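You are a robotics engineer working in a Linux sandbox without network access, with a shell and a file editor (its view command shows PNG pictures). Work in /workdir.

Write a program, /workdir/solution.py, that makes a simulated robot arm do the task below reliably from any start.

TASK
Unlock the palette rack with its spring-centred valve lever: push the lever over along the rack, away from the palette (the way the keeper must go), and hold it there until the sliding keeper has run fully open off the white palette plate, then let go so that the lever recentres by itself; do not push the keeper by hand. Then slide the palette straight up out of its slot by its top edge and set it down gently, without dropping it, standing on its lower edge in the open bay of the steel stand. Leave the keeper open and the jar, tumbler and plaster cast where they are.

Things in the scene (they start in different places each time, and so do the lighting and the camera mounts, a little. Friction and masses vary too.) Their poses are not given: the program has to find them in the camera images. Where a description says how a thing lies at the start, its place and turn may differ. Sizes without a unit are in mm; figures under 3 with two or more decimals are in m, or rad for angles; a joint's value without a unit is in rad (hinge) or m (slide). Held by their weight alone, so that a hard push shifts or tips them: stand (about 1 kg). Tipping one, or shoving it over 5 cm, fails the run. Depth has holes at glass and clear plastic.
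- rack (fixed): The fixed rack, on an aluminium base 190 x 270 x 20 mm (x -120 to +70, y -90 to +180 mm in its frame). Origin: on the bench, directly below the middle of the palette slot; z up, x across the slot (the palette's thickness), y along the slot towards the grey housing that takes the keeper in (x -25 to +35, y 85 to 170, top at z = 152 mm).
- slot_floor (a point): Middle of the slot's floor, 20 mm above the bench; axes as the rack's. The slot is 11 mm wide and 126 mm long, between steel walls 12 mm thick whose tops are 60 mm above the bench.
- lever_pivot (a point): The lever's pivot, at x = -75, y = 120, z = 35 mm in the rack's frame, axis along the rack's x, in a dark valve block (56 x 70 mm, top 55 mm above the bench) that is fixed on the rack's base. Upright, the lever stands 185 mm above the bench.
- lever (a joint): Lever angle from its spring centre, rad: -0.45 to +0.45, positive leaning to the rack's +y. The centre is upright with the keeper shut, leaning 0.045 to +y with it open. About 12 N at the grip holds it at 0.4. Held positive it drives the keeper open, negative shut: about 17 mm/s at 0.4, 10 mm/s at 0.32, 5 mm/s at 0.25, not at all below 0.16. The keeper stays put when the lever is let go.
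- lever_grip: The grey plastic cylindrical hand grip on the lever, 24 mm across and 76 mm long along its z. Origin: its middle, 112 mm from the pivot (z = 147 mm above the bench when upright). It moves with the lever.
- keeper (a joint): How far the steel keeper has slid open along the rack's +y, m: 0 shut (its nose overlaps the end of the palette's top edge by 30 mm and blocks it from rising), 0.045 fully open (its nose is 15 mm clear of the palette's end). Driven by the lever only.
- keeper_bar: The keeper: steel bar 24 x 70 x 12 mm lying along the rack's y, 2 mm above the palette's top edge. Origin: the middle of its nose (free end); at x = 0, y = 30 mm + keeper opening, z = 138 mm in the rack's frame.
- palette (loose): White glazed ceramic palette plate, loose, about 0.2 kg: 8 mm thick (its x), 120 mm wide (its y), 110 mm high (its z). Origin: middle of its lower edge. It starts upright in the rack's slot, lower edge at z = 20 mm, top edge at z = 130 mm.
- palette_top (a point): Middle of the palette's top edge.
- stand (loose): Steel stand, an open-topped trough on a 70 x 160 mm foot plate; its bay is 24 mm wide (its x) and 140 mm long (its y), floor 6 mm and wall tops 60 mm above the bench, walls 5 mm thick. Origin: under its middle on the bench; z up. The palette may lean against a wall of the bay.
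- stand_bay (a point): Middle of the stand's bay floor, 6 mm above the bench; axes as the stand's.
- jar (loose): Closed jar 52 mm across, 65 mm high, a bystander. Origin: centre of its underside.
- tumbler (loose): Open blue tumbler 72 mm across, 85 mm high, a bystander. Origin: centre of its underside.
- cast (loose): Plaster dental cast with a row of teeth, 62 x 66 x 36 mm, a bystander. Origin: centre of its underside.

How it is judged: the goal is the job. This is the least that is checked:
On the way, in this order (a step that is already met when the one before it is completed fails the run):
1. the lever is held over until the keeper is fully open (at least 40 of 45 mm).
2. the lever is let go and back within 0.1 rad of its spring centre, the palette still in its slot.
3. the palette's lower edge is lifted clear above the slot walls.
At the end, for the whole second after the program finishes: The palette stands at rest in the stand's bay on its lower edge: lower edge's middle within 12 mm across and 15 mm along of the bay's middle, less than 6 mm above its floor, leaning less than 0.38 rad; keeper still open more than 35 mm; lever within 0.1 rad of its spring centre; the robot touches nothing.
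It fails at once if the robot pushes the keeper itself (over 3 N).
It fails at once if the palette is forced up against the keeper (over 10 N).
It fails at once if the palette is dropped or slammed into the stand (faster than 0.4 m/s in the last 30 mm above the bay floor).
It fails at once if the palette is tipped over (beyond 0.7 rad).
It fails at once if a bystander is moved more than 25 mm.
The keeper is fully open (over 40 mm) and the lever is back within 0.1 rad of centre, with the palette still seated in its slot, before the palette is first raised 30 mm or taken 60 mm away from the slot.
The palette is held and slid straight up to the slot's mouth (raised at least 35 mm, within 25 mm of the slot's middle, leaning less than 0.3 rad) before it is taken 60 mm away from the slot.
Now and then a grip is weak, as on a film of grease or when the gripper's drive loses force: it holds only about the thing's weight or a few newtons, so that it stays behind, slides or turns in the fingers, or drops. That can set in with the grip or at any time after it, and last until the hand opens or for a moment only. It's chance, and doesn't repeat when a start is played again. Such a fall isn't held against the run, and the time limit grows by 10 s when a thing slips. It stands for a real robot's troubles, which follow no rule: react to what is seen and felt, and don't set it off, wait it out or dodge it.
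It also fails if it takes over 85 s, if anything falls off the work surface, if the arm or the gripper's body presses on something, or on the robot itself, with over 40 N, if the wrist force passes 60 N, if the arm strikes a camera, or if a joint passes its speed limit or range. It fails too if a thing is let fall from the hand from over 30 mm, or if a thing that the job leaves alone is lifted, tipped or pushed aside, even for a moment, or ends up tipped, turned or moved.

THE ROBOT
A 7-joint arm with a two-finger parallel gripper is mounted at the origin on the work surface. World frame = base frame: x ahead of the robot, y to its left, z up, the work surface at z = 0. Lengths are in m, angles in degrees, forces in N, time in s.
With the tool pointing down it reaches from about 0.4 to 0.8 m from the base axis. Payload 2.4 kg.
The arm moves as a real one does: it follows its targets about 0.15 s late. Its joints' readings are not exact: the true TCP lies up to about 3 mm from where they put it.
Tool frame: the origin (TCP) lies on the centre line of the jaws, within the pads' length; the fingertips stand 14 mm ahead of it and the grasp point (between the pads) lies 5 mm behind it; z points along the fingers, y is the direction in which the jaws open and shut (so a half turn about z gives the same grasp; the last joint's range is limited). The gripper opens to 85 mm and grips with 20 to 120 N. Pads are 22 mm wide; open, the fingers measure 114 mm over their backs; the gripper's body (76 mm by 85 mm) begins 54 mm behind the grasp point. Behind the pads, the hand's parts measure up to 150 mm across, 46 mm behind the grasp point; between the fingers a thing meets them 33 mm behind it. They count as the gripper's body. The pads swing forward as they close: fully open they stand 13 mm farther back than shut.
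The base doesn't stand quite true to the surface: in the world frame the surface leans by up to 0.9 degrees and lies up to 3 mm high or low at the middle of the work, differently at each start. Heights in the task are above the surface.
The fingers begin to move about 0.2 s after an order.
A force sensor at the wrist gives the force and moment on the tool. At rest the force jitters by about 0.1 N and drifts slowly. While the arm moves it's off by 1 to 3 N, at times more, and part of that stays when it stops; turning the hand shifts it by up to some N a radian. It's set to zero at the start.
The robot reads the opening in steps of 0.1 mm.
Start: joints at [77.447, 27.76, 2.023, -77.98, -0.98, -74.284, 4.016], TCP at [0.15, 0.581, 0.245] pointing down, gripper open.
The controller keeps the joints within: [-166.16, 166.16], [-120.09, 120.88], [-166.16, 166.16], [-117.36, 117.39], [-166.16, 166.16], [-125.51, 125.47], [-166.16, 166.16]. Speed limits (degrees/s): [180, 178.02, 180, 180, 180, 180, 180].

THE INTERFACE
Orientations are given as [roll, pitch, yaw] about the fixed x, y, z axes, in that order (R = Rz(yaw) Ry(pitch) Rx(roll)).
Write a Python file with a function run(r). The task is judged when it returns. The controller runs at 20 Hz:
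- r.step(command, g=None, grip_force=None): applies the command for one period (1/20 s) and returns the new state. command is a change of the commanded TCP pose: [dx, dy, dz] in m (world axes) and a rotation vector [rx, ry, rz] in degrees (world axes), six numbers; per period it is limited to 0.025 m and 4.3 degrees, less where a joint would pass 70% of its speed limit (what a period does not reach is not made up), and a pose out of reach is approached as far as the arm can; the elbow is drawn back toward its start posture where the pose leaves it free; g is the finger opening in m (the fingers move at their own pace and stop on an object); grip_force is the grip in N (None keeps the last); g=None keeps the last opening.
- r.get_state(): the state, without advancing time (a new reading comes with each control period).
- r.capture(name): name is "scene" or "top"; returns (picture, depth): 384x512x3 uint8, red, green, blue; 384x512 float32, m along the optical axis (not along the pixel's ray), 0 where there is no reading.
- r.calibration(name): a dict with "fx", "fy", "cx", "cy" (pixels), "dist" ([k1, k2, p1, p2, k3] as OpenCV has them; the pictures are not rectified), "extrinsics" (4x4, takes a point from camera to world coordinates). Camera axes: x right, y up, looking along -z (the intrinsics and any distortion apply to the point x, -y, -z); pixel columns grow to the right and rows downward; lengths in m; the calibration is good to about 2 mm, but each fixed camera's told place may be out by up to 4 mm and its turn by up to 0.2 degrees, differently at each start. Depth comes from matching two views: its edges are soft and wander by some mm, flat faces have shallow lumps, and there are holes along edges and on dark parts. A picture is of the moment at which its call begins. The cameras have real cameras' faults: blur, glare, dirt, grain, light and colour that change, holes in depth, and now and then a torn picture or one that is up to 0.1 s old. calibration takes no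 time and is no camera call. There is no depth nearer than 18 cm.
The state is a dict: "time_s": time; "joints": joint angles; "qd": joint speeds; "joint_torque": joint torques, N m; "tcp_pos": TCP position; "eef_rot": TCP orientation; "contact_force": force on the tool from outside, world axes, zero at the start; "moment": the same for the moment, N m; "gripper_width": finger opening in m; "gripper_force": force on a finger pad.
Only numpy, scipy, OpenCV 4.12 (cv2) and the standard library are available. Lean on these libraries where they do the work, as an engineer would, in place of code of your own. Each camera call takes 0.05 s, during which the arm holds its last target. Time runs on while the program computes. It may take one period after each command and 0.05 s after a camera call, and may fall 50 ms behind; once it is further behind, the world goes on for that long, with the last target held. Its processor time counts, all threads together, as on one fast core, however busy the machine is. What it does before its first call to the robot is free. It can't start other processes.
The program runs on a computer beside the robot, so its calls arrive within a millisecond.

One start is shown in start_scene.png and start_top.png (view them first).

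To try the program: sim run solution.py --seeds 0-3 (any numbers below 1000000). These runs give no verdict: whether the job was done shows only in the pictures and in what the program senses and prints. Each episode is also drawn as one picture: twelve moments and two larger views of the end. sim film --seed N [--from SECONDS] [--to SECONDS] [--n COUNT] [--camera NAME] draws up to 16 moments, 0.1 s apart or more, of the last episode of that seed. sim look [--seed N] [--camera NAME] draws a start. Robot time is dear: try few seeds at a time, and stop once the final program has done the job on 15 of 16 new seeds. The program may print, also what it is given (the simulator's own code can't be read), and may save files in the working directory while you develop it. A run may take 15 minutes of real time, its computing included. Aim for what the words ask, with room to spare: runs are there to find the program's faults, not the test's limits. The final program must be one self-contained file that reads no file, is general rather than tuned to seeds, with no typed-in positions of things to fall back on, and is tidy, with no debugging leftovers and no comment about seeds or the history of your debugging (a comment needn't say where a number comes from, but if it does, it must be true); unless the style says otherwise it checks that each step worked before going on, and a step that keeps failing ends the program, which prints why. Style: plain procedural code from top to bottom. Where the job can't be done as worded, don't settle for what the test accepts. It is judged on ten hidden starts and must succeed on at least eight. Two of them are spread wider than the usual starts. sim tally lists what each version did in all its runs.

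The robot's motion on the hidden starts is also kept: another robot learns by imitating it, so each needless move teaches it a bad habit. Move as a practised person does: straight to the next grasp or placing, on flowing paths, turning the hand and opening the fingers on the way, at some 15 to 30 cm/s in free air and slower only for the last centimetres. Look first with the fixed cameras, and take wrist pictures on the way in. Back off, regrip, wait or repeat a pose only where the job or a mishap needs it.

View /workdir/start_scene.png

View /workdir/start_top.png

```bash
cd /workdir; ls -la; sim --help; which python python3; python3 -c "import cv2, scipy, numpy; print(cv2.__version__, scipy.__version__, numpy.__version__)"; nproc
```

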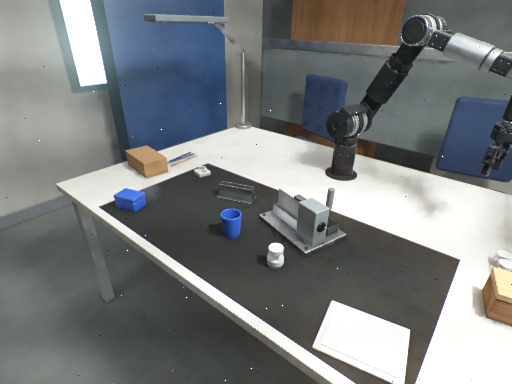

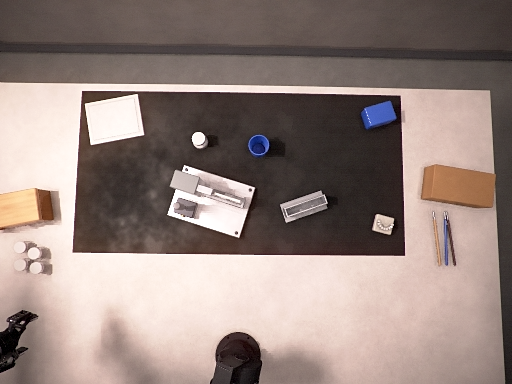

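```text
total 504
drwxr-xr-x  3 agent agent   4096 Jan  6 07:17 .
drwxr-xr-x 23 root  root    4096 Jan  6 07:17 ..
drwxr-xr-x  2 agent agent   4096 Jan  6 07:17 pics
-rw-r--r--  1 agent agent 237960 Jan  1  1970 start_scene.png
-rw-r--r--  1 agent agent 260861 Jan  1  1970 start_top.png
usage: sim [-h] {run,look,film,tally} ...

positional arguments:
  {run,look,film,tally}

options:
  -h, --help            show this help message and exit
/bin/python
/bin/python3
4.12.0 1.16.1 2.3.5
4
```

```bash
cd /workdir; for c in run look film tally; do sim $c --help; done; mkdir -p data; cat > cap.py <<'E'
import numpy as np, pickle, time, os
def run(r):
    s=r.get_state(); print(s)
    d={'s':s}
    for n in ('top','scene'):
        d[n+'_cal']=r.calibration(n); print(d[n+'_cal'])
        d[n]=[r.capture(n) for i in range(5)]
    print(r.get_state())
    pickle.dump(d,open('/workdir/data/c_%d.pkl'%time.time_ns(),'wb'))
E
sim run cap.py --seeds 0-1; ls data pics
```

```text
usage: sim run [-h] [--seeds SEEDS] [--film] program

positional arguments:
  program

options:
  -h, --help     show this help message and exit
  --seeds SEEDS
  --film
usage: sim look [-h] [--seed SEED] [--camera CAMERA]

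options:
  -h, --help       show this help message and exit
  --seed SEED
  --camera CAMERA
usage: sim film [-h] [--seed SEED] [--from START] [--to STOP] [--n N]
                [--camera CAMERA]

options:
  -h, --help       show this help message and exit
  --seed SEED
  --from START
  --to STOP
  --n N
  --camera CAMERA
usage: sim tally [-h] [program]

positional arguments:
  program

options:
  -h, --help  show this help message and exit
seed 0: ran (1.8 s)
  peaks (forces smoothed over 0.04 s; joint_speed as a share of its limit): {'wrist_N': 0.02, 'joint_speed': 0.0}
  printed:
    {'time_s': 0.0, 'joints': array([ 77.44675264,  27.81874933,   2.02680758, -77.98258187,
            -0.97462919, -74.28404285,   4.01662369]), 'qd': array([-0.16596439, -0.06625146, -0.13515053,  0.01172961,  0.08452252,
            0.27243238,  0.03764288]), 'joint_torque': array([-7.06705159e-02, -3.53553785e+01, -1.58179435e+00,  1.65797239e+01,
           -6.21358868e-01, -1.28865459e-02,  3.46263045e-02]), 'tcp_pos': array([0.14997564, 0.58088477, 0.24461619]), 'eef_rot': array([-1.79996933e+02,  6.87499296e-02,  7.55229166e+01]), 'contact_force': array([0., 0., 0.]), 'moment': array([-0.0042465 , -0.00274679, -0.00638741]), 'gripper_force': 0.0, 'gripper_width': 0.085396}
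    {'fx': 345.69066666666663, 'fy': 345.25333333333333, 'cx': 259.22266666666667, 'cy': 191.72933333333333, 'dist': array([-0.0562 ,  0.06441,  0.0006 ,  0.00081, -0.02084]), 'extrinsics': array([[-0.00592285,  0.99483778, -0.10130507,  0.47206164],
           [-0.99996367, -0.00651338, -0.00549945, -0.06845504],
           [-0.0061309 ,  0.10126881,  0.99484021,  1.2461432 ],
           [ 0.        ,  0.        ,  0.        ,  1.        ]])}
    {'fx': 312.56, 'fy': 312.12, 'cx': 259.212, 'cy': 193.892, 'dist': array([-0.05513,  0.06234, -0.00062,  0.00087, -0.02063]), 'extrinsics': array([[-0.63857871, -0.3754692 ,  0.67174408,  1.34625056],
           [ 0.76943229, -0.32719799,  0.54855759,  0.58354669],
           [ 0.01382684,  0.86715878,  0.4978398 ,  0.6743604 ],
           [ 0.        ,  0.        ,  0.        ,  1.        ]])}
    {'time_s': 0.5, 'joints': array([ 77.44692756,  27.81888206,   2.02650488, -77.97992392,
            -0.97453172, -74.28381912,   4.01635854]), 'qd': array([ 0.01558107, -0.02904451,  0.04127721, -0.12786103,  0.09664335,
            0.08361099, -0.00600153]), 'joint_torque': array([-2.21534827e-02, -3.53392308e+01, -1.63890416e+00,  1.65985414e+01,
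           -5.93799912e-01, -2.42517660e-02,  1.81213930e-02]), 'tcp_pos': array([0.14998012, 0.58090397, 0.24463311]), 'eef_rot': array([-1.79996797e+02,  6.60091574e-02,  7.55230187e+01]), 'contact_force': array([-0.00076647, -0.06664317,  0.01041957]), 'moment': array([-0.01524777, -0.0062753 , -0.00278079]), 'gripper_force': 0.0, 'gripper_width': 0.085396}
seed 1: ran (1.8 s)
  peaks (forces smoothed over 0.04 s; joint_speed as a share of its limit): {'wrist_N': 0.02, 'joint_speed': 0.0}
  printed:
    {'time_s': 0.0, 'joints': array([ 77.44848752,  27.81826706,   2.02692468, -78.02909345,
            -0.97440219, -74.28410798,   4.01637832]), 'qd': array([-0.1372086 , -0.01204439,  0.1780044 ,  0.11581755,  0.08939777,
            0.14987582,  0.06535823]), 'joint_torque': array([-4.81453334e-01, -3.49300871e+01, -1.68379291e+00,  1.43030466e+01,
           -6.10805625e-01,  2.45305204e-02,  3.40294942e-02]), 'tcp_pos': array([0.14988854, 0.58056349, 0.24430365]), 'eef_rot': array([-1.79999663e+02,  1.14757362e-01,  7.55257019e+01]), 'contact_force': array([0., 0., 0.]), 'moment': array([ 0.00630316, -0.01442133,  0.0042667 ]), 'gripper_force': 0.0, 'gripper_width': 0.085396}
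    {'fx': 345.69066666666663, 'fy': 345.25333333333333, 'cx': 259.22266666666667, 'cy': 191.72933333333333, 'dist': array([-0.0562 ,  0.06441,  0.0006 ,  0.00081, -0.02084]), 'extrinsics': array([[-2.01628534e-02,  9.94936747e-01, -9.84597814e-02,
             4.72448324e-01],
           [-9.99796562e-01, -2.01182223e-02,  1.44620356e-03,
            -4.71911654e-02],
           [-5.41954705e-04,  9.84689105e-02,  9.95139980e-01,
             1.26751310e+00],
           [ 0.00000000e+00,  0.00000000e+00,  0.00000000e+00,
             1.00000000e+00]])}
    {'fx': 312.56, 'fy': 312.12, 'cx': 259.212, 'cy': 193.892, 'dist': array([-0.05513,  0.06234, -0.00062,  0.00087, -0.02063]), 'extrinsics': array([[-0.61837045, -0.36137286,  0.69787366,  1.35575462],
           [ 0.78576086, -0.30019282,  0.54079954,  0.56767027],
           [ 0.01406638,  0.88277626,  0.46958302,  0.61989561],
           [ 0.        ,  0.        ,  0.        ,  1.        ]])}
    {'time_s': 0.5, 'joints': array([ 77.44842011,  27.81837609,   2.02701706, -78.02909909,
            -0.97445376, -74.28414179,   4.01639085]), 'qd': array([ 0.04585649, -0.11800268, -0.12567234,  0.07669011,  0.03822233,
           -0.0899437 , -0.05047691]), 'joint_torque': array([-4.17665755e-01, -3.49720442e+01, -1.70246233e+00,  1.42111153e+01,
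           -6.64295244e-01, -6.26148015e-03, -7.99793989e-04]), 'tcp_pos': array([0.14988861, 0.58056335, 0.24430244]), 'eef_rot': array([-1.79999675e+02,  1.14903698e-01,  7.55257178e+01]), 'contact_force': array([ 0.07744571, -0.02485355,  0.08263017]), 'moment': array([-0.00531965, -0.00497113,  0.01356248]), 'gripper_force': 0.0, 'gripper_width': 0.085396}
2 run
data:
c_1799219878982802696.pkl
c_1799219879064880691.pkl

pics:
```

```bash
cd /workdir; sed -i 's/; print(s)//; s/; print(d\[n+._cal.\])//; /print(r.get_state/d' cap.py; sim run cap.py --seeds 2-11 | grep -c ran; ls data pics; cat > v.py <<'E'
import pickle,glob,cv2,numpy as np
fs=sorted(glob.glob('data/c_*.pkl'))
D=[pickle.load(open(f,'rb')) for f in fs]
for n in('top','scene'):
    ims=[d[n][0][0][:,:,::-1] for d in D]
    cv2.imwrite(f'all_{n}.png',np.vstack([np.hstack(ims[i:i+3]) for i in range(0,12,3)]))
E
python v.py
```

View /workdir/all_top.png

View /workdir/all_scene.png

```text
10
data:
c_1799219878982802696.pkl
c_1799219879064880691.pkl
c_1799219891297269632.pkl
c_1799219891372162967.pkl
c_1799219891393924736.pkl
c_1799219891475442141.pkl
c_1799219896872374129.pkl
c_1799219896947736205.pkl
c_1799219897173643661.pkl
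c_1799219897224466338.pkl
c_1799219901691213002.pkl
c_1799219901854437862.pkl

pics:
```

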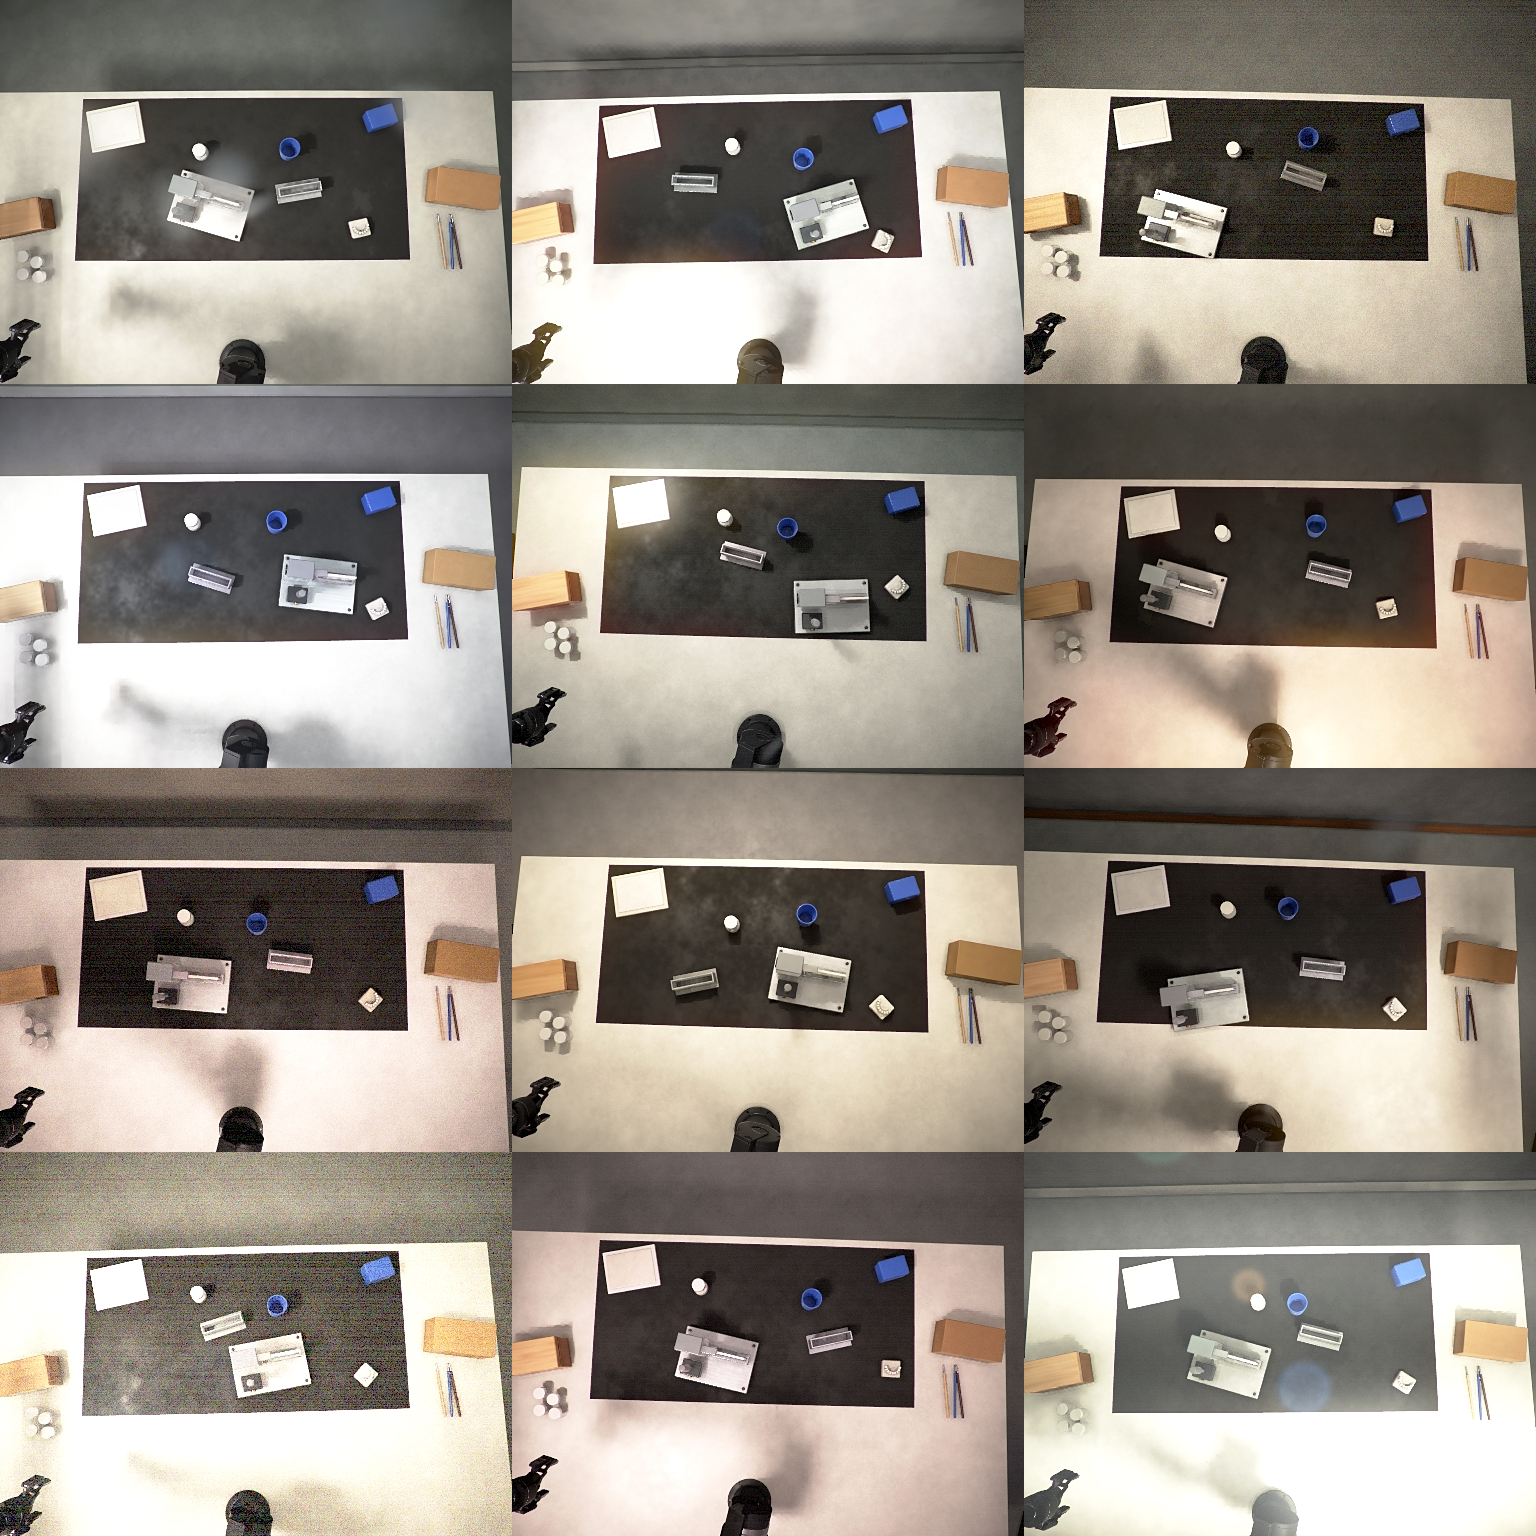

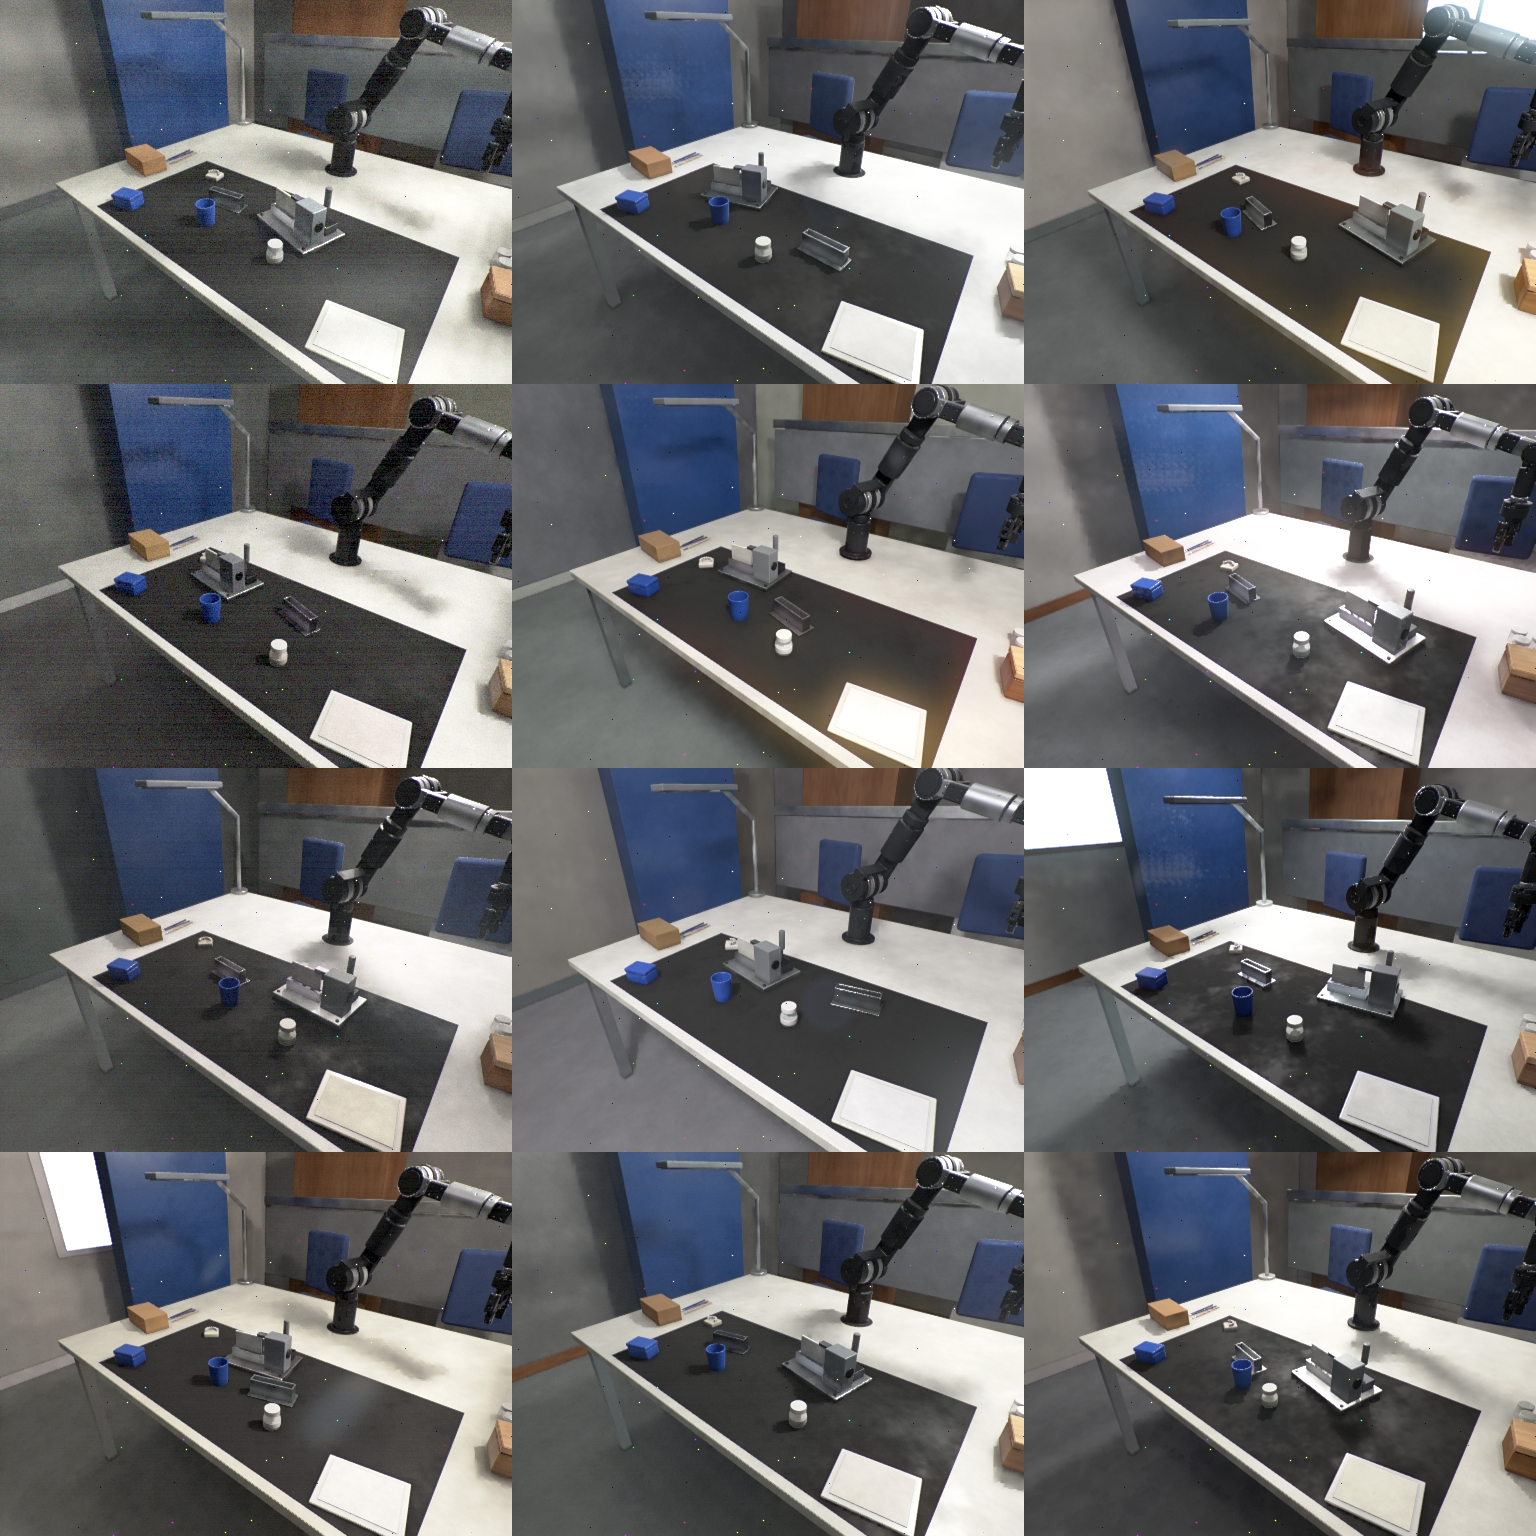

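```bash
cd /workdir; cat > lib.py <<'E'
import pickle,glob,cv2,numpy as np
fs=sorted(glob.glob('data/c_*.pkl'))
D=[pickle.load(open(f,'rb')) for f in fs]
def cloud(cal,dep):
    K=np.array([[cal['fx'],0,cal['cx']],[0,cal['fy'],cal['cy']],[0,0,1]])
    u,v=np.meshgrid(np.arange(512.),np.arange(384.))
    n=cv2.undistortPoints(np.stack([u,v],-1).reshape(-1,1,2),K,cal['dist']).reshape(384,512,2)
    P=np.stack([n[...,0]*dep,-n[...,1]*dep,-dep],-1)
    E=cal['extrinsics']; return P@E[:3,:3].T+E[:3,3]
def med(d,n):
    a=np.array([x[1] for x in d[n]]); a[a==0]=np.nan
    import warnings; warnings.simplefilter('ignore')
    return np.nanmedian(a,0)
E
cat > v.py <<'E'
from lib import *
rows=[]
for i in (0,3,8):
    d=D[i]
    im=np.mean([x[0] for x in d['top']],0).astype(np.uint8)[:,:,::-1]
    def hm(dep):
        z=cloud(d['top_cal'],dep)[...,2]
        h=cv2.applyColorMap(np.clip((np.nan_to_num(z)+.02)/.21*255,0,255).astype(np.uint8),cv2.COLORMAP_TURBO); h[~(dep>0)]=0; return h
    rows.append(np.hstack([cv2.resize(x[130:270,110:380],None,fx=3.6,fy=3.6,interpolation=cv2.INTER_NEAREST) for x in (im,hm(med(d,'top')))]))
cv2.imwrite('a.png',np.vstack(rows))
rows=[]
for i in (0,3,8):
    d=D[i]
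    im=np.mean([x[0] for x in d['scene']],0).astype(np.uint8)[:,:,::-1]
    def hm(dep):
        z=cloud(d['scene_cal'],dep)[...,2]
        h=cv2.applyColorMap(np.clip((np.nan_to_num(z)+.02)/.21*255,0,255).astype(np.uint8),cv2.COLORMAP_TURBO); h[~(dep>0)]=0; return h
    rows.append(np.hstack([cv2.resize(x[145:275,170:400],None,fx=4,fy=4,interpolation=cv2.INTER_NEAREST) for x in (im,hm(med(d,'scene')))]))
cv2.imwrite('b.png',np.vstack(rows))
E
python v.py
```

View /workdir/a.png

View /workdir/b.png

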